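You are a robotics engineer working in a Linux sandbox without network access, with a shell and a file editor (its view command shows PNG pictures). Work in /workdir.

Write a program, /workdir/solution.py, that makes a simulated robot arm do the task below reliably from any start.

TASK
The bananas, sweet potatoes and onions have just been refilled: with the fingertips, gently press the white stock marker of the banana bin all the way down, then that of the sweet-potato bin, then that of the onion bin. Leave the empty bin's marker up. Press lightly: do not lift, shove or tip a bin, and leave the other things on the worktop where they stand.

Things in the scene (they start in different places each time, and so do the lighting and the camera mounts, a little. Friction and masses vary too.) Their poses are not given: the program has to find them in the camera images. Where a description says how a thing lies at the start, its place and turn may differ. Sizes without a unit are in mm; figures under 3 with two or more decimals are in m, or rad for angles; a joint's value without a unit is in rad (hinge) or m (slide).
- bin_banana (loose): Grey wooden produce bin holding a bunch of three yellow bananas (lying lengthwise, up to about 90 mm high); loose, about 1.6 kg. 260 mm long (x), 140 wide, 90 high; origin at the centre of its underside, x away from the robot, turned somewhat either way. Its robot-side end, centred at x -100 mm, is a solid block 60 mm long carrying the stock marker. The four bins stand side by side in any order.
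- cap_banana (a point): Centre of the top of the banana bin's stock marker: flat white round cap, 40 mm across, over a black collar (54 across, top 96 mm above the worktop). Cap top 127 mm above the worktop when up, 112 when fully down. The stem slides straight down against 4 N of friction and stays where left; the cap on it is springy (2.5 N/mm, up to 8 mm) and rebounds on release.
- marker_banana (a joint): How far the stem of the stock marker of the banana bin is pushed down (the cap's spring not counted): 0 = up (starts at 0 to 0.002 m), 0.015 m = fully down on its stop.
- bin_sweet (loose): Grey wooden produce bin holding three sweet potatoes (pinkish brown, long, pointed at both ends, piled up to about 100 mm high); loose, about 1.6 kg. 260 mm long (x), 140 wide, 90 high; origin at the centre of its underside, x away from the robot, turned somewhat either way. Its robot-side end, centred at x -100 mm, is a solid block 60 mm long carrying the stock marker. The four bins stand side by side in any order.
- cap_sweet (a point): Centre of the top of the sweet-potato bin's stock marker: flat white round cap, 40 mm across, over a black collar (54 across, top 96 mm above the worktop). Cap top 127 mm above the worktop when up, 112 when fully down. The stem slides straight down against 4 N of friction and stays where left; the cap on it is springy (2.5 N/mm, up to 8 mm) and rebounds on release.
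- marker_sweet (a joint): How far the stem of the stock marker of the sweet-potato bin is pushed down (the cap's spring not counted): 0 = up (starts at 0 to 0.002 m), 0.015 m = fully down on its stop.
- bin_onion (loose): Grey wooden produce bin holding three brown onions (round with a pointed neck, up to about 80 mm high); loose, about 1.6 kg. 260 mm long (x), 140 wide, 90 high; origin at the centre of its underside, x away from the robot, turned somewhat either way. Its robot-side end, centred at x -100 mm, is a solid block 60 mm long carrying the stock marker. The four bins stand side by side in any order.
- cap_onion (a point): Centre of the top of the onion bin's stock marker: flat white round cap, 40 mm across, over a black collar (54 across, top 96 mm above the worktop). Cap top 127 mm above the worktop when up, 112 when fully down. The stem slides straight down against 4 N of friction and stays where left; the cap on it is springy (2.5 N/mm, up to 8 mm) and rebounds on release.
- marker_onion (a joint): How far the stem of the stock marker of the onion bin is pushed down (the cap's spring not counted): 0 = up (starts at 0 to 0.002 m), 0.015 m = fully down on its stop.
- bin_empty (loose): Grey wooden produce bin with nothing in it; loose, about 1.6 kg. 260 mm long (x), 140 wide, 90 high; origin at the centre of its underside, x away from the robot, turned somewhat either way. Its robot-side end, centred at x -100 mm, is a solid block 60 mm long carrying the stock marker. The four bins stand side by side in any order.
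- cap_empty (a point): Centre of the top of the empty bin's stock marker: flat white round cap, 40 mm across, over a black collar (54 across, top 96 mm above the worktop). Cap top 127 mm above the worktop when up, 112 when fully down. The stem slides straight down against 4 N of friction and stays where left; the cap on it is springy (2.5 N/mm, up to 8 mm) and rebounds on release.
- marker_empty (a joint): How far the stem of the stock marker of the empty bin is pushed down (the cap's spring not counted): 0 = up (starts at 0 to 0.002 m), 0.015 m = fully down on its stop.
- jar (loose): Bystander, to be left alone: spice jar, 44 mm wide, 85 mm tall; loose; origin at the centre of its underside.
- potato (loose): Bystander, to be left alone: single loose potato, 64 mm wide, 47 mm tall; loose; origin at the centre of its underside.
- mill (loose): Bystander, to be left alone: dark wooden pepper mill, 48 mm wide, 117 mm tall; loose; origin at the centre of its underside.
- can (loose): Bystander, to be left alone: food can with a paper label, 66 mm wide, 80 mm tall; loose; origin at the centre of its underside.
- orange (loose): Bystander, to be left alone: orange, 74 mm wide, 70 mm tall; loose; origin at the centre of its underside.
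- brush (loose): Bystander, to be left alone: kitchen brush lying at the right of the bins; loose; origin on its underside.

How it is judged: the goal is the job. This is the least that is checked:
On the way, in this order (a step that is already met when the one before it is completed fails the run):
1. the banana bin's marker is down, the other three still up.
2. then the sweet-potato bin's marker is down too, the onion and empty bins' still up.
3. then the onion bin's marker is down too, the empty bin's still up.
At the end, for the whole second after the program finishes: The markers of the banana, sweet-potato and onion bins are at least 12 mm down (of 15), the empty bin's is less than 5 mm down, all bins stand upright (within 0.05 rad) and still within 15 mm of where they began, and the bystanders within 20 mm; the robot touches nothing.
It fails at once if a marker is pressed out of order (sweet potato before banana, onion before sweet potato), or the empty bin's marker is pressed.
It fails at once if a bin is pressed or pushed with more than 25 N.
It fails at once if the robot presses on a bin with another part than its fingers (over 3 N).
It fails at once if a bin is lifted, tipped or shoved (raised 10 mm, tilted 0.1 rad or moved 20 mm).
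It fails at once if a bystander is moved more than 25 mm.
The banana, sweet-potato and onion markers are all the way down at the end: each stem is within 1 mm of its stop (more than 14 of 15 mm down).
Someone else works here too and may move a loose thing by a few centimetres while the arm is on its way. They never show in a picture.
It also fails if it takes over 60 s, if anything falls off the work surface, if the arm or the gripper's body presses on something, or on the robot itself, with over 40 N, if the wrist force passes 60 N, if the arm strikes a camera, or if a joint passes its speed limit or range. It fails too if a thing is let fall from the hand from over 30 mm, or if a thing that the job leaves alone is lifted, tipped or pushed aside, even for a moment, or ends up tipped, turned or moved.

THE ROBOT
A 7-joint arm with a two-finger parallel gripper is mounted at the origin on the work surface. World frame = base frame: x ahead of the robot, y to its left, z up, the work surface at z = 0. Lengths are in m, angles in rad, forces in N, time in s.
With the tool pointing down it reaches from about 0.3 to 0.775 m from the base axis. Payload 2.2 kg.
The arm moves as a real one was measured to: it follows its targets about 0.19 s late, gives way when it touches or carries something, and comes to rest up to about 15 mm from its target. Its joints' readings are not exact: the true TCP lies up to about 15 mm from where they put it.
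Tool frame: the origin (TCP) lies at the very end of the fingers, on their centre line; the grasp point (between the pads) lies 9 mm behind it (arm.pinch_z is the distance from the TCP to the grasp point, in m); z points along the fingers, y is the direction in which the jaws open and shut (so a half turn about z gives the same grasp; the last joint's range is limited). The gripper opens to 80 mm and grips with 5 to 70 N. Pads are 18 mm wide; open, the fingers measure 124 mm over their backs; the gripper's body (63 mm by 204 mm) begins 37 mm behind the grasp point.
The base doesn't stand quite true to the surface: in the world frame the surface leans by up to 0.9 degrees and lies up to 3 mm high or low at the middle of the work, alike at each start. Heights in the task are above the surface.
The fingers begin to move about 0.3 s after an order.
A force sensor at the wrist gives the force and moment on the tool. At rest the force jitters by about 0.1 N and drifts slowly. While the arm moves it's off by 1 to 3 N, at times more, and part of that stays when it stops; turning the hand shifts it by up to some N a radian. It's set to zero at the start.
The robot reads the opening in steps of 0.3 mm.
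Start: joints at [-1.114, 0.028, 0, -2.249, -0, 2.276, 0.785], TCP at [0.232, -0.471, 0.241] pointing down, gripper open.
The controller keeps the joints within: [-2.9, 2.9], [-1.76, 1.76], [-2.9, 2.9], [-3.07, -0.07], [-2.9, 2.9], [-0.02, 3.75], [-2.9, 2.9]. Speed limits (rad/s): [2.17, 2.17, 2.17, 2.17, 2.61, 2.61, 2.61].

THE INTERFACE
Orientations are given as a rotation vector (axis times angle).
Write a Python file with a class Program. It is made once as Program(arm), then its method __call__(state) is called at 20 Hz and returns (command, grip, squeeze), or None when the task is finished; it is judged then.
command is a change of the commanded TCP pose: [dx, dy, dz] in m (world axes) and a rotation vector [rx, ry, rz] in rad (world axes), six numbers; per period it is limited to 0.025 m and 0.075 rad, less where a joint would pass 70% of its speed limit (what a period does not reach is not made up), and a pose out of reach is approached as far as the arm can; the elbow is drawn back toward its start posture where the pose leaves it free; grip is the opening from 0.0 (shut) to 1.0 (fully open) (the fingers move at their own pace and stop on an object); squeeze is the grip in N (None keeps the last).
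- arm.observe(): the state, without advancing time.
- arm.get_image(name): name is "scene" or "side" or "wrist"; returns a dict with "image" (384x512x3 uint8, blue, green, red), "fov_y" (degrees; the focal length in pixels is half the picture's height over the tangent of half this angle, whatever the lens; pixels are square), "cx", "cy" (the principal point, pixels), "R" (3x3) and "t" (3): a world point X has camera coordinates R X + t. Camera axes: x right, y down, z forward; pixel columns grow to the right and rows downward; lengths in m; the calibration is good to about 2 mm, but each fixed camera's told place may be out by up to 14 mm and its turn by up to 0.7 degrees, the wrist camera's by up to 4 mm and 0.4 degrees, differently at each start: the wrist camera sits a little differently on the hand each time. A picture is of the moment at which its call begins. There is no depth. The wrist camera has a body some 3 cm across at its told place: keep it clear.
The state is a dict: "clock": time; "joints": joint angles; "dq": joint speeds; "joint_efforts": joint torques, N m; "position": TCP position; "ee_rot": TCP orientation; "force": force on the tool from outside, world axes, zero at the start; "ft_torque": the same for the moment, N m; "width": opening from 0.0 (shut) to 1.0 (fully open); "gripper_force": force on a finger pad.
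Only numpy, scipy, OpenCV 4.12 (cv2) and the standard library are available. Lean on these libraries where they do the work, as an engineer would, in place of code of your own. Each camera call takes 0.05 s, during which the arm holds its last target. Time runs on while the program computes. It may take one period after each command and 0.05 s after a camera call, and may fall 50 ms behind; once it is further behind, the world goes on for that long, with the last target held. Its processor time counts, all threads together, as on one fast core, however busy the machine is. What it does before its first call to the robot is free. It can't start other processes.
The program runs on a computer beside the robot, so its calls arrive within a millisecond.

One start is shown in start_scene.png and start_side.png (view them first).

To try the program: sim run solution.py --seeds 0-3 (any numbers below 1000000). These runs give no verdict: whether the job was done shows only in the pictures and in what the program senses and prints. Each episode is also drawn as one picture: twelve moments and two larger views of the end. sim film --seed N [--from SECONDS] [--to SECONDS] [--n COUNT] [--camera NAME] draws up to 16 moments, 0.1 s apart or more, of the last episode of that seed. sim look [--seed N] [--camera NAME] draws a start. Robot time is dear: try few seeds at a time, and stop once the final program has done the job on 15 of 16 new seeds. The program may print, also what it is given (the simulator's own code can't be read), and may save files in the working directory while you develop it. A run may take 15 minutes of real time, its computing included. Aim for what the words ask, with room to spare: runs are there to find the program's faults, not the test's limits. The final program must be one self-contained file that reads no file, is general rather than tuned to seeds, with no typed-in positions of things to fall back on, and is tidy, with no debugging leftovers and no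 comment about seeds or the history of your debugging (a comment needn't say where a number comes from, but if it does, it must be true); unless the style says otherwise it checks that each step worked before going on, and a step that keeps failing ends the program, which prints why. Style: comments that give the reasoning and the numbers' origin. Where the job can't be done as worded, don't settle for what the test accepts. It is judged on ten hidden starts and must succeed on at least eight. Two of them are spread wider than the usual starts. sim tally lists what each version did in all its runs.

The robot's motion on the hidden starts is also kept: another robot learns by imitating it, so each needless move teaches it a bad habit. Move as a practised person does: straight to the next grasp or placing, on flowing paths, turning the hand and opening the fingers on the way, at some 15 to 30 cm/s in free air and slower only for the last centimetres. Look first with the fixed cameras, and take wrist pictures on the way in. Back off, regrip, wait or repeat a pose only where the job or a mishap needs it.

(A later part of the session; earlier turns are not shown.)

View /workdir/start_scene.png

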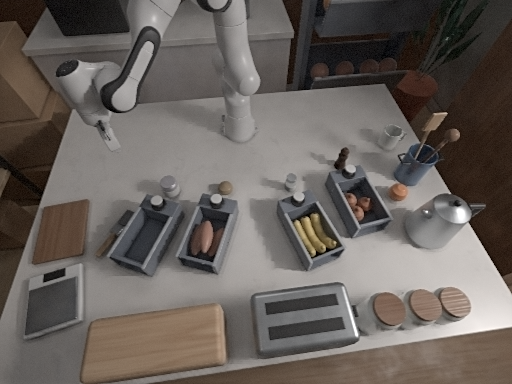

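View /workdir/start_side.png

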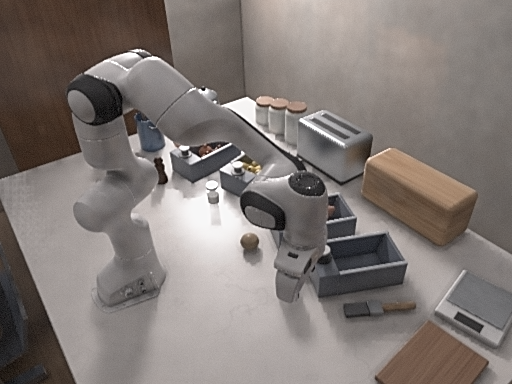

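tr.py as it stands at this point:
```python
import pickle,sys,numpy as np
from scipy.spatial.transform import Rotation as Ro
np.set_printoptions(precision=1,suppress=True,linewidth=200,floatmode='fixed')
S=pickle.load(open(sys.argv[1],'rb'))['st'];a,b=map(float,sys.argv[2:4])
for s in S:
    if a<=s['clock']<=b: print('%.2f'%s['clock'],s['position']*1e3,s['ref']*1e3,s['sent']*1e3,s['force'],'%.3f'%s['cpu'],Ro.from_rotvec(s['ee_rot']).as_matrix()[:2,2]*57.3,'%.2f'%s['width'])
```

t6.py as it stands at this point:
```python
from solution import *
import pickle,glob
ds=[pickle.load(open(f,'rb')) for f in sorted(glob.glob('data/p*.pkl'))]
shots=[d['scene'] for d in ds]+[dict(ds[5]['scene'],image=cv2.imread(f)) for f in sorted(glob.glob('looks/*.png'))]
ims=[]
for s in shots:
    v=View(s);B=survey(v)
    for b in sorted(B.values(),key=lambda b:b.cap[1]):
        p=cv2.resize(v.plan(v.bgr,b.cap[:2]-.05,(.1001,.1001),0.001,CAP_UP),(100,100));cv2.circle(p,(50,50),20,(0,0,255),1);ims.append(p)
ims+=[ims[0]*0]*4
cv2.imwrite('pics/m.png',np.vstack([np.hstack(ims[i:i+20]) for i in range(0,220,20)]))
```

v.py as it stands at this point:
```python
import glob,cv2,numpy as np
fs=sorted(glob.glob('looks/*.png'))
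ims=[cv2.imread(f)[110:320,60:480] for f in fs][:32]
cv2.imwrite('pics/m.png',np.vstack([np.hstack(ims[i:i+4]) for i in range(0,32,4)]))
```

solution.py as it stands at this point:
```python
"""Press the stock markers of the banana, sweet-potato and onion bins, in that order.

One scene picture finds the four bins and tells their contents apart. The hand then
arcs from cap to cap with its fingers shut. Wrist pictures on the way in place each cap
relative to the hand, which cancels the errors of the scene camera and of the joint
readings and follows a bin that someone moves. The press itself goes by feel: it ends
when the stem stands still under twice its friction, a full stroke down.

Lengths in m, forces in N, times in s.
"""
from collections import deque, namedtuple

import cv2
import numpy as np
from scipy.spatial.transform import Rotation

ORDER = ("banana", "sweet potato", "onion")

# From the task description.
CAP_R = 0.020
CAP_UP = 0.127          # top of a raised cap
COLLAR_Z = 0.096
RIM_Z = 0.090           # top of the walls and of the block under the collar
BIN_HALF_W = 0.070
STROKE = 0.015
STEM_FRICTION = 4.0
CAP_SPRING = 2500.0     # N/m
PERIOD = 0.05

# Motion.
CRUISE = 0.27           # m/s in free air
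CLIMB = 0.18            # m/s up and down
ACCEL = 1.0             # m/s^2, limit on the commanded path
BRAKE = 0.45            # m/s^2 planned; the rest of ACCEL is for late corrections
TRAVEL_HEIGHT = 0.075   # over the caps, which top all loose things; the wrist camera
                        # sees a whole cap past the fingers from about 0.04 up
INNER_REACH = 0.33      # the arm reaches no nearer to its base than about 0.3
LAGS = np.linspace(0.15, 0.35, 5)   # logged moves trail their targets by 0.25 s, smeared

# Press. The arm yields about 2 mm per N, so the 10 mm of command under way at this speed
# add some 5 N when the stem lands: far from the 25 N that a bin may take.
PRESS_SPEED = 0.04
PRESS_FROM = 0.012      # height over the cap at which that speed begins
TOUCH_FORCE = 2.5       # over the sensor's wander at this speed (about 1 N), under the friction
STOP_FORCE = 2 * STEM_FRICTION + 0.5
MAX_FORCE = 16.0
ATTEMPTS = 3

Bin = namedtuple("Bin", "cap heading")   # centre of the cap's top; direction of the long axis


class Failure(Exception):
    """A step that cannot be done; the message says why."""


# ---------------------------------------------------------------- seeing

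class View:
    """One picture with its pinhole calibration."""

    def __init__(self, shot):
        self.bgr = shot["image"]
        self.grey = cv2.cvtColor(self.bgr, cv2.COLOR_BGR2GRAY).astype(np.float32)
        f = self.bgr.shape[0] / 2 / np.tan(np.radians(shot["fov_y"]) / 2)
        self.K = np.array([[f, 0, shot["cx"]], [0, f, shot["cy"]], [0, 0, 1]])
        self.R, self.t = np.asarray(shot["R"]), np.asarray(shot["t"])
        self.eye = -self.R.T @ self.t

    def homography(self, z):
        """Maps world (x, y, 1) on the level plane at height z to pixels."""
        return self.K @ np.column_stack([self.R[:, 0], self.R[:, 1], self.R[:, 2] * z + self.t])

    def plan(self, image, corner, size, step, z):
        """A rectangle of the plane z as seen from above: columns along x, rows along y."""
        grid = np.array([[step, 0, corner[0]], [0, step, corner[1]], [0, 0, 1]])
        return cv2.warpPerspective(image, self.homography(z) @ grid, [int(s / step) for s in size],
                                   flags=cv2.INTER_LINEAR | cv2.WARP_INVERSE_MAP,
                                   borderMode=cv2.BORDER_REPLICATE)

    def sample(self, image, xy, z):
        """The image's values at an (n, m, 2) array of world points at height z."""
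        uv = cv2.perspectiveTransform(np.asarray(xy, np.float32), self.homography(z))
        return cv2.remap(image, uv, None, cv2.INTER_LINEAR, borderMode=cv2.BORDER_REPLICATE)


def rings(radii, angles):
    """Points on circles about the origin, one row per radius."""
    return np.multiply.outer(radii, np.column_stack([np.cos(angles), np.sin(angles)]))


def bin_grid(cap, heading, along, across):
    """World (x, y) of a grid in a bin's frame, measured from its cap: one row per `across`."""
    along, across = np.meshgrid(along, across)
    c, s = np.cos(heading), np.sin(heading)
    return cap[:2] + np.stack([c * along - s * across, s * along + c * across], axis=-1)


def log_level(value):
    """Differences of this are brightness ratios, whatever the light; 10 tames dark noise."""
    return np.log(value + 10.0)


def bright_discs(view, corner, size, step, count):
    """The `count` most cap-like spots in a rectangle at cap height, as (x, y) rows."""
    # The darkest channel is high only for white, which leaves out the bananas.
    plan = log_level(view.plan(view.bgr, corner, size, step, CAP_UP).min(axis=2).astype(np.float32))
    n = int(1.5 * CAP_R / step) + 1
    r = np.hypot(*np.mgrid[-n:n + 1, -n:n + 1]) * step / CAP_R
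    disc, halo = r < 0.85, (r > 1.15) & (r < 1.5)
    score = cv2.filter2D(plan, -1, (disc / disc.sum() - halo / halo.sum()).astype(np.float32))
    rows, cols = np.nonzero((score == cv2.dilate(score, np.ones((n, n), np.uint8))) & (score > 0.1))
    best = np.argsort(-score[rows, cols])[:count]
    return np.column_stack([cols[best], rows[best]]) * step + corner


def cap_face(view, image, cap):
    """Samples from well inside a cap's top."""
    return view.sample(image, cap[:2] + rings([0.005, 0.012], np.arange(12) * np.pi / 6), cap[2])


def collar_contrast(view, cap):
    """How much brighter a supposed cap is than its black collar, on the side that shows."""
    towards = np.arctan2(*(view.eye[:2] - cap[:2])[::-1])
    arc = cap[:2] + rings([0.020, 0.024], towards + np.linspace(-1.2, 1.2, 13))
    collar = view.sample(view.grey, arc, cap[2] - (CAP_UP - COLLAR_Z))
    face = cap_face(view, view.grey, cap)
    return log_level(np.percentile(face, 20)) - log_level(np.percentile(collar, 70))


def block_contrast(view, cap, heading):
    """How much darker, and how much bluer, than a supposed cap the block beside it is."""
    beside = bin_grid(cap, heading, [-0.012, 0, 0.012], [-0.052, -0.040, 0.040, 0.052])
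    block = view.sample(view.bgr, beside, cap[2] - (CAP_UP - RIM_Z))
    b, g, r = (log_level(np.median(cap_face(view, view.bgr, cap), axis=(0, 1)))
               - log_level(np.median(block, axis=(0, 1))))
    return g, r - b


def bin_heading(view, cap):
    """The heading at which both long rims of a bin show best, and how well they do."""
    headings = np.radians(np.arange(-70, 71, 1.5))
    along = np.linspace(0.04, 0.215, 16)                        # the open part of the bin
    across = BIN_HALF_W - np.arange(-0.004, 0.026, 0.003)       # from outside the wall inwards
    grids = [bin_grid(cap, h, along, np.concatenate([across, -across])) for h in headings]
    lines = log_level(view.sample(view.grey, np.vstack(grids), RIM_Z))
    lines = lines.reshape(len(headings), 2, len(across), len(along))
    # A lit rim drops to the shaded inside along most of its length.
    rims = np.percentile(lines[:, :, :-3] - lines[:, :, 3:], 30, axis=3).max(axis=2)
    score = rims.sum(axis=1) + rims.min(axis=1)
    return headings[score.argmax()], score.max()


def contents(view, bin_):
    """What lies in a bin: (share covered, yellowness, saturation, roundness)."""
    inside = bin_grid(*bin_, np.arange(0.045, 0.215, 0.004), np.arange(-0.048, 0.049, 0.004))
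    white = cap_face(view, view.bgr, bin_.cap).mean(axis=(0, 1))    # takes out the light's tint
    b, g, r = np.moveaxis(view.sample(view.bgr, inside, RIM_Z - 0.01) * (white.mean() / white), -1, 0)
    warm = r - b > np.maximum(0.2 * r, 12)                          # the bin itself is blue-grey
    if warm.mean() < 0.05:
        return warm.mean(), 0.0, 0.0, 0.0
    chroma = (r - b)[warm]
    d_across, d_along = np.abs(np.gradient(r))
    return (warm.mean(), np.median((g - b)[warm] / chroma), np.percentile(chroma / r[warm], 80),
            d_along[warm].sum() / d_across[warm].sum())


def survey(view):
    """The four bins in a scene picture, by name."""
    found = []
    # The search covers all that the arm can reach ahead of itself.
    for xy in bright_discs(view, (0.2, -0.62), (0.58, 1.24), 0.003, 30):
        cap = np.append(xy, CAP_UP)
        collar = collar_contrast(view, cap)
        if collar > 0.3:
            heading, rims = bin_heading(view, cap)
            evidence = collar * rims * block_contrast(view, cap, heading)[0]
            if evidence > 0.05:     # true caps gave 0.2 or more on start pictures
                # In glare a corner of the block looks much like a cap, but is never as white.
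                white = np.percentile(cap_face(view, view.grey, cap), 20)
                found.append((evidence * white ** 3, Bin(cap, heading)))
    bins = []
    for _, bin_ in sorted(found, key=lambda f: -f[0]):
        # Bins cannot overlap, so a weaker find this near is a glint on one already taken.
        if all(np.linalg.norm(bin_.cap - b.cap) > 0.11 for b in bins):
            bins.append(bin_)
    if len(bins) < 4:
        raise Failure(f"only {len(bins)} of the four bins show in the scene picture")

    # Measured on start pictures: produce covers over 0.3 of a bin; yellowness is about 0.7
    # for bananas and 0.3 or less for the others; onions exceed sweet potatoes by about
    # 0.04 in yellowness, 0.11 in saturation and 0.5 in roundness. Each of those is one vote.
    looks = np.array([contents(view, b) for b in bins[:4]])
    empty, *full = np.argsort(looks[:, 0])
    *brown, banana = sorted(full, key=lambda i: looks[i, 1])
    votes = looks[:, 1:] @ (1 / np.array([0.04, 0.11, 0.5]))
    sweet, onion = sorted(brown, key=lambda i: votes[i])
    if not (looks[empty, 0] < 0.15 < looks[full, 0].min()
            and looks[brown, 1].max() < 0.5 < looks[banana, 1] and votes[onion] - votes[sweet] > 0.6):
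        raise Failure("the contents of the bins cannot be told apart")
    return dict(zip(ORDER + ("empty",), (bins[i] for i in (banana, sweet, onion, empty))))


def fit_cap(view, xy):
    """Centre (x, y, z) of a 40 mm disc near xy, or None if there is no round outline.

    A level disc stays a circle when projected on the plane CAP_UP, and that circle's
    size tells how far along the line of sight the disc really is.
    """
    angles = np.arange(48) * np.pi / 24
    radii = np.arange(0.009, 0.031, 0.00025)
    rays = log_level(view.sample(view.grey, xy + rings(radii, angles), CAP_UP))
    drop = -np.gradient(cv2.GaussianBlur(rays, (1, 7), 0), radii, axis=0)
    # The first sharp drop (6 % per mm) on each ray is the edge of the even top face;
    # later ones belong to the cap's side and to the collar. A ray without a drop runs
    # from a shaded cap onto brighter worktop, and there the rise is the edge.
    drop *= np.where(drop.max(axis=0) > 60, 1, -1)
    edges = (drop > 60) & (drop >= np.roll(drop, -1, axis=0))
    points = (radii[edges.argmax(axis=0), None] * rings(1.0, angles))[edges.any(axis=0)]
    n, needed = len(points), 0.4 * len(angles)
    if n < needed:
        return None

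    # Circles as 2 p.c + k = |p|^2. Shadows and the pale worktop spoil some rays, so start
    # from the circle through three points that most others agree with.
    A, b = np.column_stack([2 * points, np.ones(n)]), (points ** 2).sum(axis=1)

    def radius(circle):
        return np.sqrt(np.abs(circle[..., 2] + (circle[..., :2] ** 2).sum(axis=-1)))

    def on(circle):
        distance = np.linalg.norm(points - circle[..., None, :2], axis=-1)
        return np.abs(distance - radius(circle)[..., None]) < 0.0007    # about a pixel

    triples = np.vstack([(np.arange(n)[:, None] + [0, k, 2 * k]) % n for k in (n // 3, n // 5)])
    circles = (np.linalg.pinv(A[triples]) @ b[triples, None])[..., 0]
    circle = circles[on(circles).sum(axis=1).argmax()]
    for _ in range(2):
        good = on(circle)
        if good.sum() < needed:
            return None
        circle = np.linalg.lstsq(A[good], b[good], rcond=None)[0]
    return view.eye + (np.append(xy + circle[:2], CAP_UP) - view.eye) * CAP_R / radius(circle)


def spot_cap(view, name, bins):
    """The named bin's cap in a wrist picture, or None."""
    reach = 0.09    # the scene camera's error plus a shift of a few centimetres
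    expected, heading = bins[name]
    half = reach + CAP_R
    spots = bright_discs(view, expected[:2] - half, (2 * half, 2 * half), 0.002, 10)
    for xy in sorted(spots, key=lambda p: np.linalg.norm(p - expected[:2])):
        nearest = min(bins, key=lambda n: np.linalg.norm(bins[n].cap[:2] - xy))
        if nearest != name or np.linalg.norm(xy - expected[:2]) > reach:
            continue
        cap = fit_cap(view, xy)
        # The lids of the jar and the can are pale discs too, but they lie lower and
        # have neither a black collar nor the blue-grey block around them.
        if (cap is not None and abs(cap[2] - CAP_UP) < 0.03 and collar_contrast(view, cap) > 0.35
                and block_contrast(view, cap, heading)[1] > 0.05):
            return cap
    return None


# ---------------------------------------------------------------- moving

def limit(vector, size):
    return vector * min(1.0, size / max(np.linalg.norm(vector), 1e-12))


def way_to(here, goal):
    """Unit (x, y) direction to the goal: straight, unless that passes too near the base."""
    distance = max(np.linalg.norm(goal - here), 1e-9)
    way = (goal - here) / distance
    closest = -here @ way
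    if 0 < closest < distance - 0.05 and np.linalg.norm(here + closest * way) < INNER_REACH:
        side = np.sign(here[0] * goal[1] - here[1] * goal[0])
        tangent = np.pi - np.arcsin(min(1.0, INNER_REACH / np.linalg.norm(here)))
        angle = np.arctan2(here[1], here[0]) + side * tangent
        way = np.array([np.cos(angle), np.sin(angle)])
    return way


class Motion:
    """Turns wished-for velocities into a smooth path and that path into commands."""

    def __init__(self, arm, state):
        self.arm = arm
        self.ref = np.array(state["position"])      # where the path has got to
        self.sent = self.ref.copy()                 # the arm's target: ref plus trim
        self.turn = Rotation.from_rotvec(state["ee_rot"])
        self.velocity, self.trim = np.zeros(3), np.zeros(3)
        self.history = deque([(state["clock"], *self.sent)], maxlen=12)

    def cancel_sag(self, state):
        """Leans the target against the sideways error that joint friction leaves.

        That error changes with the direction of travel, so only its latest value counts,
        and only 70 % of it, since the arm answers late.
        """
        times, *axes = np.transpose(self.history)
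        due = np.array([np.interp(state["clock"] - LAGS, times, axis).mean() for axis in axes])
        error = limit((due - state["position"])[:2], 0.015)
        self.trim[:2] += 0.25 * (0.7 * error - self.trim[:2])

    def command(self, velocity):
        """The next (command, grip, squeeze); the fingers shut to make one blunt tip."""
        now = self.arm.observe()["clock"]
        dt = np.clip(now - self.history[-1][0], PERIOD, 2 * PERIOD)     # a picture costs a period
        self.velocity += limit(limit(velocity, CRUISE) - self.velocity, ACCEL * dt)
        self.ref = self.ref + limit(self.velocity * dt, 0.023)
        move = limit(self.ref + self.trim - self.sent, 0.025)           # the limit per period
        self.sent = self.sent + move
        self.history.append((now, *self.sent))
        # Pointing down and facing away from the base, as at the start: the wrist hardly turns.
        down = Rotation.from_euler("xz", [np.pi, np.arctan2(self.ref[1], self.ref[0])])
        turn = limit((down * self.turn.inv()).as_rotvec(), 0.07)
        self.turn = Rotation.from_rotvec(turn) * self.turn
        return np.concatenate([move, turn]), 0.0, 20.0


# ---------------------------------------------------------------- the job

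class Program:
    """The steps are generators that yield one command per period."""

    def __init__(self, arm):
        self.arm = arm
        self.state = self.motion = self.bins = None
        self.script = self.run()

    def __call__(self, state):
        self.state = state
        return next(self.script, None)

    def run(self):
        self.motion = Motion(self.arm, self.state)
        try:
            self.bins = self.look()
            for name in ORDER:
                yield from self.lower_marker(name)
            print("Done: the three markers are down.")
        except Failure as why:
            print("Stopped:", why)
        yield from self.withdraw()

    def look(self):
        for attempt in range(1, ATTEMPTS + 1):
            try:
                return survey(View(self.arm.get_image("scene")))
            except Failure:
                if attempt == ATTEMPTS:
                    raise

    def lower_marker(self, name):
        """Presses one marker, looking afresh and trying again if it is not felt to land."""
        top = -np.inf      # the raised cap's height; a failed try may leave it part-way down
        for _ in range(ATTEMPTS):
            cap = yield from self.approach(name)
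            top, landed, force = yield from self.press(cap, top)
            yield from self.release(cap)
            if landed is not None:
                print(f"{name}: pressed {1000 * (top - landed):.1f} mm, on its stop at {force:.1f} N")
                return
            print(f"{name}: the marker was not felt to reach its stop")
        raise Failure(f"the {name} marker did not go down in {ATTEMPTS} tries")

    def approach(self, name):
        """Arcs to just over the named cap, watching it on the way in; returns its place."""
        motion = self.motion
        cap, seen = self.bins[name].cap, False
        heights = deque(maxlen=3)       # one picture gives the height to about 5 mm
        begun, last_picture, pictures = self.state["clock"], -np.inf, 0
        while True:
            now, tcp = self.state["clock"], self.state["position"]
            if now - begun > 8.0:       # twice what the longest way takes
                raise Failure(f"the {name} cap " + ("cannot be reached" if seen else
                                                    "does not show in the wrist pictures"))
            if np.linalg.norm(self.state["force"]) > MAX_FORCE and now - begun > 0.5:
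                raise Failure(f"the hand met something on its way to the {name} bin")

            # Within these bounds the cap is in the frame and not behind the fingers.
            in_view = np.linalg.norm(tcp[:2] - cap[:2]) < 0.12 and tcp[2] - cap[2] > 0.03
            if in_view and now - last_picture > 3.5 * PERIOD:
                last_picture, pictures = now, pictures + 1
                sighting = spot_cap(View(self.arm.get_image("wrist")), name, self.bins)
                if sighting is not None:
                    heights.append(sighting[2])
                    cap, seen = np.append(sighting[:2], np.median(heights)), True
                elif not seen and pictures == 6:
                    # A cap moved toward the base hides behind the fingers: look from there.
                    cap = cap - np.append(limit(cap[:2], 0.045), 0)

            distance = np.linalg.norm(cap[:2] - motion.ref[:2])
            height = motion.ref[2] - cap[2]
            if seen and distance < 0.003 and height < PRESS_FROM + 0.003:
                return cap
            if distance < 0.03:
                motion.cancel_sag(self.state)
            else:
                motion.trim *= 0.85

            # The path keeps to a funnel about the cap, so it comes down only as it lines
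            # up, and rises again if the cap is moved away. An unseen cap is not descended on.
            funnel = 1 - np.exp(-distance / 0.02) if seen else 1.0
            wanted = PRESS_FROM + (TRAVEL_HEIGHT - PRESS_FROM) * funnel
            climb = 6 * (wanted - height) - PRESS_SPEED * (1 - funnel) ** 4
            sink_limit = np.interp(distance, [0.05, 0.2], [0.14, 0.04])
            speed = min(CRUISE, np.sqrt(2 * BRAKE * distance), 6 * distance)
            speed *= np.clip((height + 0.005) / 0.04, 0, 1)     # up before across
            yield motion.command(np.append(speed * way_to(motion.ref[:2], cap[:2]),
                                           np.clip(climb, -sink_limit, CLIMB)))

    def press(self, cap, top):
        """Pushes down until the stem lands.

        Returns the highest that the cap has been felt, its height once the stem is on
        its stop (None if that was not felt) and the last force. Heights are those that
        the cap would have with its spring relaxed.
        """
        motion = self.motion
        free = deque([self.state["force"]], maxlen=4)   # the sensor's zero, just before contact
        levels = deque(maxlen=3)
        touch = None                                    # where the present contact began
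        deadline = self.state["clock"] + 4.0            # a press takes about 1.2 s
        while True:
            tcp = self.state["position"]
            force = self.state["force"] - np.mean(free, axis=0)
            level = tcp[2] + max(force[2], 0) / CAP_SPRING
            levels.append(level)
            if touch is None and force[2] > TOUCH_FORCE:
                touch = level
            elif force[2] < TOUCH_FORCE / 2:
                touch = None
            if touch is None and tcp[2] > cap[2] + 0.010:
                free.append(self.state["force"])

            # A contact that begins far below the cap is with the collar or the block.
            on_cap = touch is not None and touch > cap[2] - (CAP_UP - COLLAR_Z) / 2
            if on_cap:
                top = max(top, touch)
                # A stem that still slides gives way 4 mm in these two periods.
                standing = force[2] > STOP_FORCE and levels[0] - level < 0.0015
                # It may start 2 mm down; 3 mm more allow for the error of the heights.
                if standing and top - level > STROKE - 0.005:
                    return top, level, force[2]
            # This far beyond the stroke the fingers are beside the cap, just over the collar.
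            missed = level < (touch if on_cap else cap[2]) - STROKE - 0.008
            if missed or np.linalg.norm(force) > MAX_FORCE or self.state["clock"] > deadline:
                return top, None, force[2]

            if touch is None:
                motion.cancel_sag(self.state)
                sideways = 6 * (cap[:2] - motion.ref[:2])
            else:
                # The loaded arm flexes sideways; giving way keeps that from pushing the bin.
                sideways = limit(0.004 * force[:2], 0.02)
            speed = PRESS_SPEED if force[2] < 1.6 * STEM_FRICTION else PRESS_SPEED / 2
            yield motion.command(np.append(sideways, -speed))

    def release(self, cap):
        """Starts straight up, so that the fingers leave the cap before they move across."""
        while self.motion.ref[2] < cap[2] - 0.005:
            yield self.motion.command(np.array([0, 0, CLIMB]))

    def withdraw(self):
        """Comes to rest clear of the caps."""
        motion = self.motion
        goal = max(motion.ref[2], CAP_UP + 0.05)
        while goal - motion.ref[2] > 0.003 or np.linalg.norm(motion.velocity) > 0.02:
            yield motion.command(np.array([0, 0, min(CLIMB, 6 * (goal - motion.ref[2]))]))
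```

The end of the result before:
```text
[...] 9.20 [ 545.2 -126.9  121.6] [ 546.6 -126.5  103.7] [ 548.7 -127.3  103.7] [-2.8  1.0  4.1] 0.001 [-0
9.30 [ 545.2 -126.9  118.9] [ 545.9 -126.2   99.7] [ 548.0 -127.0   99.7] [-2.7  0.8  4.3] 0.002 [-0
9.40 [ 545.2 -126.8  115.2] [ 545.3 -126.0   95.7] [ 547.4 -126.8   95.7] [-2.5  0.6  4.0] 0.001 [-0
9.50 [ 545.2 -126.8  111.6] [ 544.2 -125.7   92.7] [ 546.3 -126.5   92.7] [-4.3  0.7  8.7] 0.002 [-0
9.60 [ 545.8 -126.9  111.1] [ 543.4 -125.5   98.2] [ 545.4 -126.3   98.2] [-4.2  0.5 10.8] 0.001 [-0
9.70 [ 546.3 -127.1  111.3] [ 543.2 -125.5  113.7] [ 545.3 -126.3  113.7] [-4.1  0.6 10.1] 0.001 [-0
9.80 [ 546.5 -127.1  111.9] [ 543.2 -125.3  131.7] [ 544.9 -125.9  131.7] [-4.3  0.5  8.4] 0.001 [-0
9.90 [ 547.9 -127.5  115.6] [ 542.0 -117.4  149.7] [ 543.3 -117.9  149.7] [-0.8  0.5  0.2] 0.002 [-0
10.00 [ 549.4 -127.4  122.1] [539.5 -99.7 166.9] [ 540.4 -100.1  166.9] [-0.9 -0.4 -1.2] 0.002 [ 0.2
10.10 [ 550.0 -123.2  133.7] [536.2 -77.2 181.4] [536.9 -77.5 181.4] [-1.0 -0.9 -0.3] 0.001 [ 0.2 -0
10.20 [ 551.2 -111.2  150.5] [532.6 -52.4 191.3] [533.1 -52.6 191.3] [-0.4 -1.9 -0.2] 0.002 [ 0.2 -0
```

```bash
cd /workdir; cat > t7.py <<'E'
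from solution import *
import pickle,sys
np.set_printoptions(precision=1,suppress=True,linewidth=200,floatmode='fixed')
L=pickle.load(open(sys.argv[1],'rb'))['im'];B=survey(View(L[0][2]));print({k:b.cap*1e3 for k,b in B.items()})
for n,st,im in L[1:]:
    name=min(ORDER,key=lambda n:np.linalg.norm(B[n].cap-st['position']));r=spot_cap(View(im),name,B)
    print(round(st['clock'],2),name,st['position']*1e3,None if r is None else r*1e3)
E
python3 t7.py data/r*.pkl
```

```text
{'banana': array([488.0,  82.0, 127.0]), 'sweet potato': array([ 557.0, -116.0,  127.0]), 'onion': array([488.0, 256.0, 127.0]), 'empty': array([ 503.0, -308.0,  127.0])}
2.2 banana [435.0 -19.8 206.4] [482.6  75.9 126.0]
2.4 banana [455.1  25.0 207.0] [483.7  73.0 129.0]
2.6 banana [475.5  64.1 205.0] [487.0  72.5 133.8]
2.8 banana [492.5  92.7 195.1] [485.4  71.3 131.2]
5.2 banana [530.1  -3.5 196.5] [481.2  71.9 113.2]
5.4 sweet potato [537.5 -52.3 203.0] [ 551.1 -128.6  130.0]
5.6 sweet potato [544.8 -79.7 196.0] [ 550.0 -128.0  129.6]
5.8 sweet potato [545.6 -83.0 169.6] [ 549.9 -127.5  129.8]
7.75 sweet potato [ 560.0 -101.0  158.7] [ 548.8 -127.3  127.5]
7.95 sweet potato [ 559.3 -115.0  189.1] [ 548.5 -127.9  126.9]
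8.15 sweet potato [ 553.1 -123.5  186.1] [ 548.0 -127.6  126.2]
11.15 banana [510.1 142.5 198.4] [487.4  70.4 117.9]
11.35 onion [497.2 190.2 200.9] [488.6 246.1 126.8]
11.55 onion [489.0 229.6 203.8] [491.0 245.7 129.4]
11.75 onion [486.6 251.2 203.5] [491.2 245.1 129.0]
11.95 onion [488.2 254.5 202.2] [491.2 244.9 128.8]
12.15 onion [489.4 253.9 201.8] [490.9 244.8 128.5]
12.35 onion [488.7 254.5 201.4] [491.0 244.8 128.6]
12.55 onion [477.1 248.2 196.1] [491.6 245.7 129.6]
12.75 onion [459.6 238.3 196.0] [492.5 247.6 132.2]
12.95 onion [452.6 234.7 199.5] [492.3 247.5 131.8]
13.15 onion [463.3 235.5 201.8] [492.4 247.4 132.3]
13.35 onion [480.1 240.8 186.7] [491.0 246.2 129.8]
```

```bash
cd /workdir; python3 - <<'E'
s=open('solution.py').read()
def rep(a,b):
    global s
    assert s.count(a)==1,a
    s=s.replace(a,b)
a=s.index("        top = -np.inf      # the raised");b=s.index('            print(f"{name}: the marker was not felt')
s=s[:a]+'''        raised = None       # the cap's height as seen before the first try
        for _ in range(ATTEMPTS):
            cap = yield from self.approach(name)
            landing = yield from self.press(cap, raised)
            yield from self.release(cap)
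            if landing is not None:
                travel, force = landing
                print(f"{name}: pressed {1000 * travel:.1f} mm, on its stop at {force:.1f} N")
                return
            if raised is None:
                raised = cap[2]
'''+s[b:]
a=s.index("    def press(self");b=s.index("        motion = self.motion\n        free")
s=s[:a]+'''    def press(self, cap, raised):
        """Pushes down until the stem lands; returns (travel, force), or None if it did not.

        `raised` is given after a failed try, which may have left the stem part-way down.
        """
'''+s[b:]
rep("level = tcp[2] + max(force[2], 0) / CAP_SPRING","level = tcp[2] + max(force[2], 0) / CAP_SPRING      # of the cap, its spring relaxed")
a=s.index("                top = max(top, touch)");b=s.index("            # This far beyond")
s=s[:a]+'''                # A stem that still slides gives way 4 mm in these two periods.
                standing = force[2] > STOP_FORCE and levels[0] - level < 0.0015
                # It may start 2 mm down, and felt heights are good to 3 mm, seen ones to 8.
                deep = (touch - level > STROKE - 0.005
                        or raised is not None and raised - level > STROKE - 0.010)
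                if standing and deep:
                    return touch - level, force[2]
'''+s[b:]
rep("return top, None, force[2]","return None")
rep('''            in_view = np.linalg.norm(tcp[:2] - cap[:2]) < 0.12 and tcp[2] - cap[2] > 0.03
''','''            in_view = np.linalg.norm(tcp[:2] - cap[:2]) < 0.12 and tcp[2] - cap[2] > LAST_LOOK
''')
rep('''            if seen and distance < 0.003 and height < PRESS_FROM + 0.003:
                return cap
''','''            lined_up = seen and distance < 0.004
            if lined_up and height < PRESS_FROM + 0.003 and tcp[2] - cap[2] <= LAST_LOOK:
                return cap
''')
rep('''            climb = 6 * (wanted - height) - PRESS_SPEED * (1 - funnel) ** 4
''','''            climb = 6 * (wanted - height) - PRESS_SPEED * (1 - funnel) ** 4
            if lined_up:
                climb = min(climb, -PRESS_SPEED)
''')
rep('''TRAVEL_HEIGHT = 0.075   # over the caps, which top all loose things; the wrist camera
                        # sees a whole cap past the fingers from about 0.04 up
''','''TRAVEL_HEIGHT = 0.075   # over the caps, which are higher than all the loose things
LAST_LOOK = 0.027       # nearer to a cap than this, the fingers hide too much of it
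''')
open('solution.py','w').write(s)
E
sed -i 's/z > 0.185/z > 0.182/' fake.txt
mv data/r*.pkl old/; cat solution.py wrap.txt fake.txt > dev.py; sim run dev.py --seeds 6; python3 t7.py data/r*.pkl | head -9;python3 tr.py data/r*.pkl 2.6 5.0 | cut -c1-100
```

```text
seed 6: ran (17.6 s)
  peaks (forces smoothed over 0.04 s; joint_speed as a share of its limit): {'wrist_N': 12.31, 'joint_speed': 0.22}
  printed:
    banana: pressed 15.0 mm, on its stop at 9.9 N
    sweet potato: the marker was not felt to reach its stop
    sweet potato: pressed 11.8 mm, on its stop at 10.8 N
    onion: pressed 14.1 mm, on its stop at 10.8 N
    Done: the three markers are down.
    data/r1799217517_19913.pkl
seed 6 drawn, picture: /workdir/pics/film_17_6.png
1 run
{'banana': array([488.0,  82.0, 127.0]), 'sweet potato': array([ 557.0, -116.0,  127.0]), 'onion': array([488.0, 256.0, 127.0]), 'empty': array([ 503.0, -308.0,  127.0])}
2.2 banana [435.0 -19.8 206.4] [482.6  75.9 126.0]
2.4 banana [455.1  25.0 207.0] [483.7  73.0 129.0]
2.6 banana [475.5  64.1 205.0] [487.0  72.5 133.8]
2.8 banana [492.5  92.7 195.1] [485.4  71.3 131.2]
3.0 banana [501.7 100.1 168.3] [485.7  72.3 132.5]
3.5 banana [507.1  84.6 162.4] None
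3.7 banana [497.1  72.2 170.9] [484.0  72.3 130.2]
6.05 banana [515.1 -13.3 195.9] [481.6  72.6 113.3]
2.60 [475.5  64.1 205.0] [504.0  99.7 174.6] [506.7 100.1 174.6] [-1.1 -0.6  0.8] 0.023 [ 0.6 -0.1] 
2.70 [485.2  81.0 201.8] [504.9 100.6 167.6] [508.2 101.0 167.6] [-0.7  1.2  0.5] 0.001 [ 0.5 -0.1] 
2.75 [489.1  87.7 199.0] [505.5 101.1 161.0] [509.3 101.6 161.0] [-0.9  0.2  0.4] 0.001 [ 0.4 -0.1] 
2.80 [492.5  92.7 195.1] [505.4 101.2 147.0] [509.6 101.7 147.0] [-0.9  0.1  1.0] 0.025 [ 0.3 -0.1] 
2.90 [498.4  98.7 182.9] [505.4 101.2 142.5] [509.9 101.7 142.5] [-1.1  0.3 -0.1] 0.001 [ 0.1 -0.1] 
2.95 [500.1  99.9 175.7] [505.4 101.2 140.5] [510.1 101.7 140.5] [-1.4  0.3 -0.3] 0.001 [-0.0  0.0] 
3.00 [501.7 100.1 168.3] [504.0  99.1 146.2] [507.9  99.5 146.2] [-0.8  0.0  0.0] 0.021 [-0.1  0.1] 
3.10 [503.3  99.2 153.1] [502.7  97.3 151.3] [506.1  97.6 151.3] [-0.8  0.3 -0.6] 0.001 [-0.4  0.2] 
3.15 [503.5  98.8 147.1] [500.6  94.2 158.5] [503.5  94.5 158.5] [-0.9  0.6 -0.9] 0.001 [-0.6  0.3] 
3.20 [503.3  98.3 143.3] [497.4  89.5 167.2] [500.6  90.2 167.2] [-0.6  0.5 -1.2] 0.001 [-0.9  0.4] 
3.25 [503.4  97.3 142.2] [494.0  84.5 173.5] [497.3  85.6 173.5] [-0.9  0.2 -1.3] 0.001 [-1.0  0.4] 
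3.30 [504.2  95.9 143.3] [491.0  80.1 177.4] [494.1  81.4 177.4] [-1.0 -0.0 -1.1] 0.002 [-0.9  0.3] 
3.35 [505.6  94.1 146.3] [488.5  76.4 178.9] [490.8  77.8 178.9] [-0.7  0.7 -0.7] 0.001 [-0.5  0.3] 
3.40 [506.8  91.6 151.0] [486.5  73.4 178.1] [487.5  74.8 178.1] [-1.1  0.6 -0.3] 0.001 [-0.3  0.3] 
3.45 [507.3  88.4 156.7] [485.1  71.3 175.0] [484.6  72.6 175.0] [-0.6  0.2  0.5] 0.002 [-0.1  0.2] 
3.50 [507.1  84.6 162.4] [485.5  71.9 161.0] [483.4  73.1 161.0] [-0.1 -0.1  0.4] 0.041 [0.1 0.1] 0.
3.60 [503.8  77.2 170.5] [485.5  72.0 154.7] [481.7  73.1 154.7] [-0.7 -0.8  1.1] 0.001 [ 0.5 -0.1] 
3.65 [500.9  74.2 171.9] [485.6  72.1 150.1] [480.5  73.2 150.1] [-1.0 -1.0  1.1] 0.001 [ 0.6 -0.2] 
3.70 [497.1  72.2 170.9] [485.0  72.1 146.0] [479.3  73.3 146.0] [-1.3 -0.5  1.3] 0.023 [ 0.3 -0.4] 
3.80 [489.4  70.9 163.1] [484.8  72.2 144.0] [479.4  73.4 144.0] [-1.1 -0.1 -0.0] 0.002 [-0.2 -0.5] 
3.85 [486.1  70.9 158.6] [484.7  72.2 142.0] [479.9  73.5 142.0] [-1.6 -0.0 -0.8] 0.001 [-0.4 -0.5] 
3.90 [483.5  71.1 154.6] [484.5  72.2 140.0] [480.4  73.6 140.0] [-1.3  0.1 -0.3] 0.001 [-0.5 -0.4] 
3.95 [481.6  71.4 151.2] [484.3  72.2 138.0] [481.0  73.6 138.0] [-1.1  0.1 -0.7] 0.001 [-0.6 -0.4] 
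4.00 [480.5  71.6 148.3] [484.2  72.2 136.0] [481.6  73.6 136.0] [-1.5 -0.1 -0.2] 0.002 [-0.7 -0.3] 
4.05 [480.1  71.8 146.0] [484.1  72.3 134.0] [482.1  73.5 134.0] [-1.2 -0.2 -0.1] 0.001 [-0.7 -0.3] 
4.10 [480.2  71.9 144.1] [484.1  72.3 132.0] [482.6  73.5 132.0] [-0.9 -0.3  0.0] 0.001 [-0.7 -0.2] 
4.15 [480.4  72.0 142.3] [484.1  72.3 130.0] [482.9  73.5 130.0] [-0.6 -0.2 -0.2] 0.001 [-0.7 -0.2] 
4.20 [480.6  72.0 140.5] [484.0  72.3 128.0] [483.2  73.4 128.0] [-0.6 -0.1  0.0] 0.001 [-0.7 -0.1] 
4.25 [480.8  71.9 138.7] [484.0  72.3 126.0] [483.6  73.4 126.0] [-0.7 -0.1  0.0] 0.001 [-0.7 -0.1] 
4.30 [481.0  71.9 136.8] [484.0  72.3 124.0] [483.8  73.4 124.0] [-1.1 -0.0  0.3] 0.001 [-0.6 -0.0] 
4.35 [481.1  71.9 134.8] [484.0  72.3 122.0] [484.1  73.4 122.0] [-1.0  0.2  0.2] 0.001 [-0.6  0.0] 
4.40 [481.2  71.9 132.9] [484.0  72.3 120.0] [484.4  73.4 120.0] [-0.8  0.2  0.0] 0.001 [-0.6  0.1] 
4.45 [481.3  71.9 130.9] [484.0  72.3 118.0] [484.6  73.4 118.0] [-0.9  0.1  0.1] 0.001 [-0.7  0.1] 
4.50 [481.4  71.9 129.0] [483.7  72.2 116.0] [484.3  73.3 116.0] [-2.5 -0.5  3.4] 0.001 [-0.7  0.1] 
4.55 [481.4  71.9 127.8] [483.3  72.2 114.0] [483.9  73.3 114.0] [-3.1 -0.5  3.9] 0.002 [-0.7  0.1] 
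4.60 [481.4  72.0 126.8] [482.9  72.0 112.0] [483.5  73.2 112.0] [-3.2 -0.8  4.1] 0.001 [-0.7  0.1] 
4.65 [481.4  72.0 125.9] [482.4  72.0 110.0] [483.0  73.1 110.0] [-3.3 -0.5  4.1] 0.001 [-0.7  0.1] 
4.70 [481.4  72.0 124.8] [481.9  71.9 108.0] [482.5  73.0 108.0] [-3.6 -0.5  4.2] 0.001 [-0.7  0.1] 
4.75 [481.4  72.0 123.6] [481.4  71.8 106.0] [482.0  72.9 106.0] [-3.6 -0.7  4.3] 0.001 [-0.7  0.1] 
4.80 [481.4  72.0 122.1] [480.9  71.7 104.0] [481.6  72.9 104.0] [-3.3 -0.5  4.3] 0.001 [-0.7  0.1] 
4.85 [481.4  72.1 120.4] [480.5  71.7 102.0] [481.1  72.9 102.0] [-3.3 -0.2  4.2] 0.001 [-0.7  0.1] 
4.90 [481.4  72.1 118.6] [480.1  71.8 100.0] [480.7  72.9 100.0] [-3.1  0.1  4.0] 0.002 [-0.7  0.2] 
4.95 [481.3  72.1 116.7] [479.7  71.8  98.0] [480.3  72.9  98.0] [-3.0 -0.2  4.2] 0.001 [-0.7  0.2] 
5.00 [481.3  72.2 114.7] [479.4  71.8  96.0] [480.0  72.9  96.0] [-2.6 -0.2  4.2] 0.001 [-0.6  0.2]
```

```bash
cd /workdir; sed -n '1,52p;255,460p' solution.py; python3 -m pyflakes solution.py 2>&1 | head; awk 'length>104' solution.py
```

```text
"""Press the stock markers of the banana, sweet-potato and onion bins, in that order.

One scene picture finds the four bins and tells their contents apart. The hand then
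arcs from cap to cap with its fingers shut. Wrist pictures on the way in place each cap
relative to the hand, which cancels the errors of the scene camera and of the joint
readings and follows a bin that someone moves. The press itself goes by feel: it ends
when the stem stands still under twice its friction, a full stroke down.

Lengths in m, forces in N, times in s.
"""
from collections import deque, namedtuple

import cv2
import numpy as np
from scipy.spatial.transform import Rotation

ORDER = ("banana", "sweet potato", "onion")

# From the task description.
CAP_R = 0.020
CAP_UP = 0.127          # top of a raised cap
COLLAR_Z = 0.096
RIM_Z = 0.090           # top of the walls and of the block under the collar
BIN_HALF_W = 0.070
STROKE = 0.015
STEM_FRICTION = 4.0
CAP_SPRING = 2500.0     # N/m
PERIOD = 0.05

# Motion.
CRUISE = 0.27           # m/s in free air
CLIMB = 0.18            # m/s up and down
ACCEL = 1.0             # m/s^2, limit on the commanded path
BRAKE = 0.45            # m/s^2 planned; the rest of ACCEL is for late corrections
TRAVEL_HEIGHT = 0.075   # over the caps, which are higher than all the loose things
LAST_LOOK = 0.027       # nearer to a cap than this, the fingers hide too much of it
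INNER_REACH = 0.33      # the arm reaches no nearer to its base than about 0.3
LAGS = np.linspace(0.15, 0.35, 5)   # logged moves trail their targets by 0.25 s, smeared

# Press. The arm yields about 2 mm per N, so the 10 mm of command under way at this speed
# add some 5 N when the stem lands: far from the 25 N that a bin may take.
PRESS_SPEED = 0.04
PRESS_FROM = 0.012      # height over the cap at which that speed begins
TOUCH_FORCE = 2.5       # over the sensor's wander at this speed (about 1 N), under the friction
STOP_FORCE = 2 * STEM_FRICTION + 0.5
MAX_FORCE = 16.0
ATTEMPTS = 3

Bin = namedtuple("Bin", "cap heading")   # centre of the cap's top; direction of the long axis


class Failure(Exception):
        cap = fit_cap(view, xy)
        # The lids of the jar and the can are pale discs too, but they lie lower and
        # have neither a black collar nor the blue-grey block around them.
        if (cap is not None and abs(cap[2] - CAP_UP) < 0.03 and collar_contrast(view, cap) > 0.35
                and block_contrast(view, cap, heading)[1] > 0.05):
            return cap
    return None


# ---------------------------------------------------------------- moving

def limit(vector, size):
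    return vector * min(1.0, size / max(np.linalg.norm(vector), 1e-12))


def way_to(here, goal):
    """Unit (x, y) direction to the goal: straight, unless that passes too near the base."""
    distance = max(np.linalg.norm(goal - here), 1e-9)
    way = (goal - here) / distance
    closest = -here @ way
    if 0 < closest < distance - 0.05 and np.linalg.norm(here + closest * way) < INNER_REACH:
        side = np.sign(here[0] * goal[1] - here[1] * goal[0])
        tangent = np.pi - np.arcsin(min(1.0, INNER_REACH / np.linalg.norm(here)))
        angle = np.arctan2(here[1], here[0]) + side * tangent
        way = np.array([np.cos(angle), np.sin(angle)])
    return way


class Motion:
    """Turns wished-for velocities into a smooth path and that path into commands."""

    def __init__(self, arm, state):
        self.arm = arm
        self.ref = np.array(state["position"])      # where the path has got to
        self.sent = self.ref.copy()                 # the arm's target: ref plus trim
        self.turn = Rotation.from_rotvec(state["ee_rot"])
        self.velocity, self.trim = np.zeros(3), np.zeros(3)
        self.history = deque([(state["clock"], *self.sent)], maxlen=12)

    def cancel_sag(self, state):
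        """Leans the target against the sideways error that joint friction leaves.

        That error changes with the direction of travel, so only its latest value counts,
        and only 70 % of it, since the arm answers late.
        """
        times, *axes = np.transpose(self.history)
        due = np.array([np.interp(state["clock"] - LAGS, times, axis).mean() for axis in axes])
        error = limit((due - state["position"])[:2], 0.015)
        self.trim[:2] += 0.25 * (0.7 * error - self.trim[:2])

    def command(self, velocity):
        """The next (command, grip, squeeze); the fingers shut to make one blunt tip."""
        now = self.arm.observe()["clock"]
        dt = np.clip(now - self.history[-1][0], PERIOD, 2 * PERIOD)     # a picture costs a period
        self.velocity += limit(limit(velocity, CRUISE) - self.velocity, ACCEL * dt)
        self.ref = self.ref + limit(self.velocity * dt, 0.023)
        move = limit(self.ref + self.trim - self.sent, 0.025)           # the limit per period
        self.sent = self.sent + move
        self.history.append((now, *self.sent))
        # Pointing down and facing away from the base, as at the start: the wrist hardly turns.
        down = Rotation.from_euler("xz", [np.pi, np.arctan2(self.ref[1], self.ref[0])])
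        turn = limit((down * self.turn.inv()).as_rotvec(), 0.07)
        self.turn = Rotation.from_rotvec(turn) * self.turn
        return np.concatenate([move, turn]), 0.0, 20.0


# ---------------------------------------------------------------- the job

class Program:
    """The steps are generators that yield one command per period."""

    def __init__(self, arm):
        self.arm = arm
        self.state = self.motion = self.bins = None
        self.script = self.run()

    def __call__(self, state):
        self.state = state
        return next(self.script, None)

    def run(self):
        self.motion = Motion(self.arm, self.state)
        try:
            self.bins = self.look()
            for name in ORDER:
                yield from self.lower_marker(name)
            print("Done: the three markers are down.")
        except Failure as why:
            print("Stopped:", why)
        yield from self.withdraw()

    def look(self):
        for attempt in range(1, ATTEMPTS + 1):
            try:
                return survey(View(self.arm.get_image("scene")))
            except Failure:
                if attempt == ATTEMPTS:
                    raise

    def lower_marker(self, name):
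        """Presses one marker, looking afresh and trying again if it is not felt to land."""
        raised = None       # the cap's height as seen before the first try
        for _ in range(ATTEMPTS):
            cap = yield from self.approach(name)
            landing = yield from self.press(cap, raised)
            yield from self.release(cap)
            if landing is not None:
                travel, force = landing
                print(f"{name}: pressed {1000 * travel:.1f} mm, on its stop at {force:.1f} N")
                return
            if raised is None:
                raised = cap[2]
            print(f"{name}: the marker was not felt to reach its stop")
        raise Failure(f"the {name} marker did not go down in {ATTEMPTS} tries")

    def approach(self, name):
        """Arcs to just over the named cap, watching it on the way in; returns its place."""
        motion = self.motion
        cap, seen = self.bins[name].cap, False
        heights = deque(maxlen=3)       # one picture gives the height to about 5 mm
        begun, last_picture, pictures = self.state["clock"], -np.inf, 0
        while True:
            now, tcp = self.state["clock"], self.state["position"]
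            if now - begun > 8.0:       # twice what the longest way takes
                raise Failure(f"the {name} cap " + ("cannot be reached" if seen else
                                                    "does not show in the wrist pictures"))
            if np.linalg.norm(self.state["force"]) > MAX_FORCE and now - begun > 0.5:
                raise Failure(f"the hand met something on its way to the {name} bin")

            # Within these bounds the cap is in the frame and not behind the fingers.
            in_view = np.linalg.norm(tcp[:2] - cap[:2]) < 0.12 and tcp[2] - cap[2] > LAST_LOOK
            if in_view and now - last_picture > 3.5 * PERIOD:
                last_picture, pictures = now, pictures + 1
                sighting = spot_cap(View(self.arm.get_image("wrist")), name, self.bins)
                if sighting is not None:
                    heights.append(sighting[2])
                    cap, seen = np.append(sighting[:2], np.median(heights)), True
                elif not seen and pictures == 6:
                    # A cap moved toward the base hides behind the fingers: look from there.
                    cap = cap - np.append(limit(cap[:2], 0.045), 0)

            distance = np.linalg.norm(cap[:2] - motion.ref[:2])
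            height = motion.ref[2] - cap[2]
            lined_up = seen and distance < 0.004
            if lined_up and height < PRESS_FROM + 0.003 and tcp[2] - cap[2] <= LAST_LOOK:
                return cap
            if distance < 0.03:
                motion.cancel_sag(self.state)
            else:
                motion.trim *= 0.85

            # The path keeps to a funnel about the cap, so it comes down only as it lines
            # up, and rises again if the cap is moved away. An unseen cap is not descended on.
            funnel = 1 - np.exp(-distance / 0.02) if seen else 1.0
            wanted = PRESS_FROM + (TRAVEL_HEIGHT - PRESS_FROM) * funnel
            climb = 6 * (wanted - height) - PRESS_SPEED * (1 - funnel) ** 4
            if lined_up:
                climb = min(climb, -PRESS_SPEED)
            sink_limit = np.interp(distance, [0.05, 0.2], [0.14, 0.04])
            speed = min(CRUISE, np.sqrt(2 * BRAKE * distance), 6 * distance)
            speed *= np.clip((height + 0.005) / 0.04, 0, 1)     # up before across
            yield motion.command(np.append(speed * way_to(motion.ref[:2], cap[:2]),
                                           np.clip(climb, -sink_limit, CLIMB)))

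    def press(self, cap, raised):
        """Pushes down until the stem lands; returns (travel, force), or None if it did not.

        `raised` is given after a failed try, which may have left the stem part-way down.
        """
        motion = self.motion
        free = deque([self.state["force"]], maxlen=4)   # the sensor's zero, just before contact
        levels = deque(maxlen=3)
        touch = None                                    # where the present contact began
        deadline = self.state["clock"] + 4.0            # a press takes about 1.2 s
        while True:
            tcp = self.state["position"]
            force = self.state["force"] - np.mean(free, axis=0)
            level = tcp[2] + max(force[2], 0) / CAP_SPRING      # of the cap, its spring relaxed
            levels.append(level)
            if touch is None and force[2] > TOUCH_FORCE:
                touch = level
            elif force[2] < TOUCH_FORCE / 2:
                touch = None
            if touch is None and tcp[2] > cap[2] + 0.010:
                free.append(self.state["force"])

            # A contact that begins far below the cap is with the collar or the block.
            on_cap = touch is not None and touch > cap[2] - (CAP_UP - COLLAR_Z) / 2
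            if on_cap:
                # A stem that still slides gives way 4 mm in these two periods.
                standing = force[2] > STOP_FORCE and levels[0] - level < 0.0015
                # It may start 2 mm down, and felt heights are good to 3 mm, seen ones to 8.
                deep = (touch - level > STROKE - 0.005
                        or raised is not None and raised - level > STROKE - 0.010)
                if standing and deep:
                    return touch - level, force[2]
            # This far beyond the stroke the fingers are beside the cap, just over the collar.
            missed = level < (touch if on_cap else cap[2]) - STROKE - 0.008
            if missed or np.linalg.norm(force) > MAX_FORCE or self.state["clock"] > deadline:
                return None

            if touch is None:
                motion.cancel_sag(self.state)
                sideways = 6 * (cap[:2] - motion.ref[:2])
            else:
                # The loaded arm flexes sideways; giving way keeps that from pushing the bin.
```

```bash
cd /workdir; sed -i 's/# twice what the longest way takes/# the longest way takes under 5 s/' solution.py
cat > st.py <<'E'
from solution import *
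import pickle,glob,collections
rng=np.random.default_rng(0)
def mess(s):
    g=rng.uniform(0.6,1.35)*(1+rng.uniform(-.08,.08,3));im=s['image'].astype(np.float32)
    im=cv2.GaussianBlur(im,(0,0),rng.uniform(.2,.7))*g+rng.normal(0,3,im.shape)
    return dict(s,image=np.clip(im,0,255).astype(np.uint8))
ds=[pickle.load(open(f,'rb')) for f in sorted(glob.glob('data/p*.pkl'))]
shots=[d['scene'] for d in ds]+[dict(ds[5]['scene'],image=cv2.imread(f)) for f in sorted(glob.glob('looks/*.png'))]
C=collections.Counter()
for k,s in enumerate(shots):
    B=survey(View(s))
    for _ in range(5):
        try:
            b=survey(View(mess(s)));e=max(np.linalg.norm(b[n].cap-B[n].cap) for n in B);r='ok' if e<.012 else 'off' if e<.05 else 'WRONG'
        except Failure as w: r=str(w)
        C[r]+=1
        if r!='ok': print(k,r)
print(C);C=collections.Counter()
for f in sorted(glob.glob('old/r*.pkl')):
    L=pickle.load(open(f,'rb'))['im'];B=survey(View(L[0][2]))
    for n,st,im in L[1:]:
        name=min(ORDER,key=lambda n:np.linalg.norm(B[n].cap-st['position']));r0=spot_cap(View(im),name,B)
        if r0 is None: continue
        for _ in range(3):
            d=np.append(rng.uniform(-.035,.035,2),0);B2=dict(B);B2[name]=Bin(B[name].cap+d,B[name].heading+rng.uniform(-.3,.3))
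            r=spot_cap(View(mess(im)),name,B2)
            C['none' if r is None else 'ok' if np.linalg.norm((r-r0)[:2])<.006 else 'off' if np.linalg.norm((r-r0)[:2])<.015 else 'WRONG']+=1
print(C)
E
python3 st.py
```

```text
13 off
13 off
Counter({'ok': 268, 'off': 2})
Counter({'ok': 414, 'none': 11, 'off': 4})
```

```bash
cd /workdir; sim run solution.py --seeds 2000-2007
```

```text
seed 2000: ran (12.1 s)
  peaks (forces smoothed over 0.04 s; joint_speed as a share of its limit): {'wrist_N': 12.33, 'joint_speed': 0.23}
  printed:
    banana: pressed 14.8 mm, on its stop at 11.3 N
    sweet potato: pressed 14.4 mm, on its stop at 10.0 N
    onion: pressed 14.3 mm, on its stop at 10.2 N
    Done: the three markers are down.
seed 2001: ran (13.55 s)
  peaks (forces smoothed over 0.04 s; joint_speed as a share of its limit): {'wrist_N': 11.92, 'joint_speed': 0.23}
  printed:
    banana: pressed 14.2 mm, on its stop at 9.3 N
    sweet potato: pressed 13.9 mm, on its stop at 9.6 N
    onion: pressed 12.9 mm, on its stop at 9.3 N
    Done: the three markers are down.
seed 2002: ran (11.95 s)
  peaks (forces smoothed over 0.04 s; joint_speed as a share of its limit): {'wrist_N': 12.72, 'joint_speed': 0.27}
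  printed:
    banana: pressed 13.8 mm, on its stop at 9.8 N
    sweet potato: pressed 14.9 mm, on its stop at 9.7 N
    onion: pressed 14.2 mm, on its stop at 11.7 N
    Done: the three markers are down.
seed 2003: ran (12.9 s)
  peaks (forces smoothed over 0.04 s; joint_speed as a share of its limit): {'wrist_N': 12.87, 'joint_speed': 0.26}
  printed:
    banana: pressed 14.6 mm, on its stop at 10.6 N
    sweet potato: pressed 14.4 mm, on its stop at 11.5 N
    onion: pressed 15.3 mm, on its stop at 9.6 N
    Done: the three markers are down.
seed 2004: ran (12.0 s)
  peaks (forces smoothed over 0.04 s; joint_speed as a share of its limit): {'wrist_N': 13.09, 'joint_speed': 0.25}
  printed:
    banana: pressed 14.3 mm, on its stop at 11.5 N
    sweet potato: pressed 13.1 mm, on its stop at 11.0 N
    onion: pressed 15.2 mm, on its stop at 10.8 N
    Done: the three markers are down.
seed 2005: ran (12.2 s)
  peaks (forces smoothed over 0.04 s; joint_speed as a share of its limit): {'wrist_N': 12.18, 'joint_speed': 0.24}
  printed:
    banana: pressed 15.1 mm, on its stop at 10.5 N
    sweet potato: pressed 14.5 mm, on its stop at 9.7 N
    onion: pressed 14.2 mm, on its stop at 10.5 N
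    Done: the three markers are down.
seed 2006: ran (14.3 s)
  peaks (forces smoothed over 0.04 s; joint_speed as a share of its limit): {'wrist_N': 12.8, 'joint_speed': 0.24}
  printed:
    banana: pressed 14.8 mm, on its stop at 11.3 N
    sweet potato: pressed 12.4 mm, on its stop at 11.6 N
    onion: pressed 13.7 mm, on its stop at 9.6 N
    Done: the three markers are down.
seed 2007: ran (13.45 s)
  peaks (forces smoothed over 0.04 s; joint_speed as a share of its limit): {'wrist_N': 13.1, 'joint_speed': 0.33}
  printed:
    banana: pressed 14.9 mm, on its stop at 10.2 N
    sweet potato: pressed 14.6 mm, on its stop at 9.0 N
    onion: pressed 14.6 mm, on its stop at 9.8 N
    Done: the three markers are down.
seed 2000 drawn, picture: /workdir/pics/film_25_2000.png
seed 2001 drawn, picture: /workdir/pics/film_25_2001.png
seed 2002 drawn, picture: /workdir/pics/film_25_2002.png
seed 2003 drawn, picture: /workdir/pics/film_25_2003.png
seed 2004 drawn, picture: /workdir/pics/film_25_2004.png
seed 2005 drawn, picture: /workdir/pics/film_25_2005.png
seed 2006 drawn, picture: /workdir/pics/film_25_2006.png
seed 2007 drawn, picture: /workdir/pics/film_25_2007.png
8 run
```

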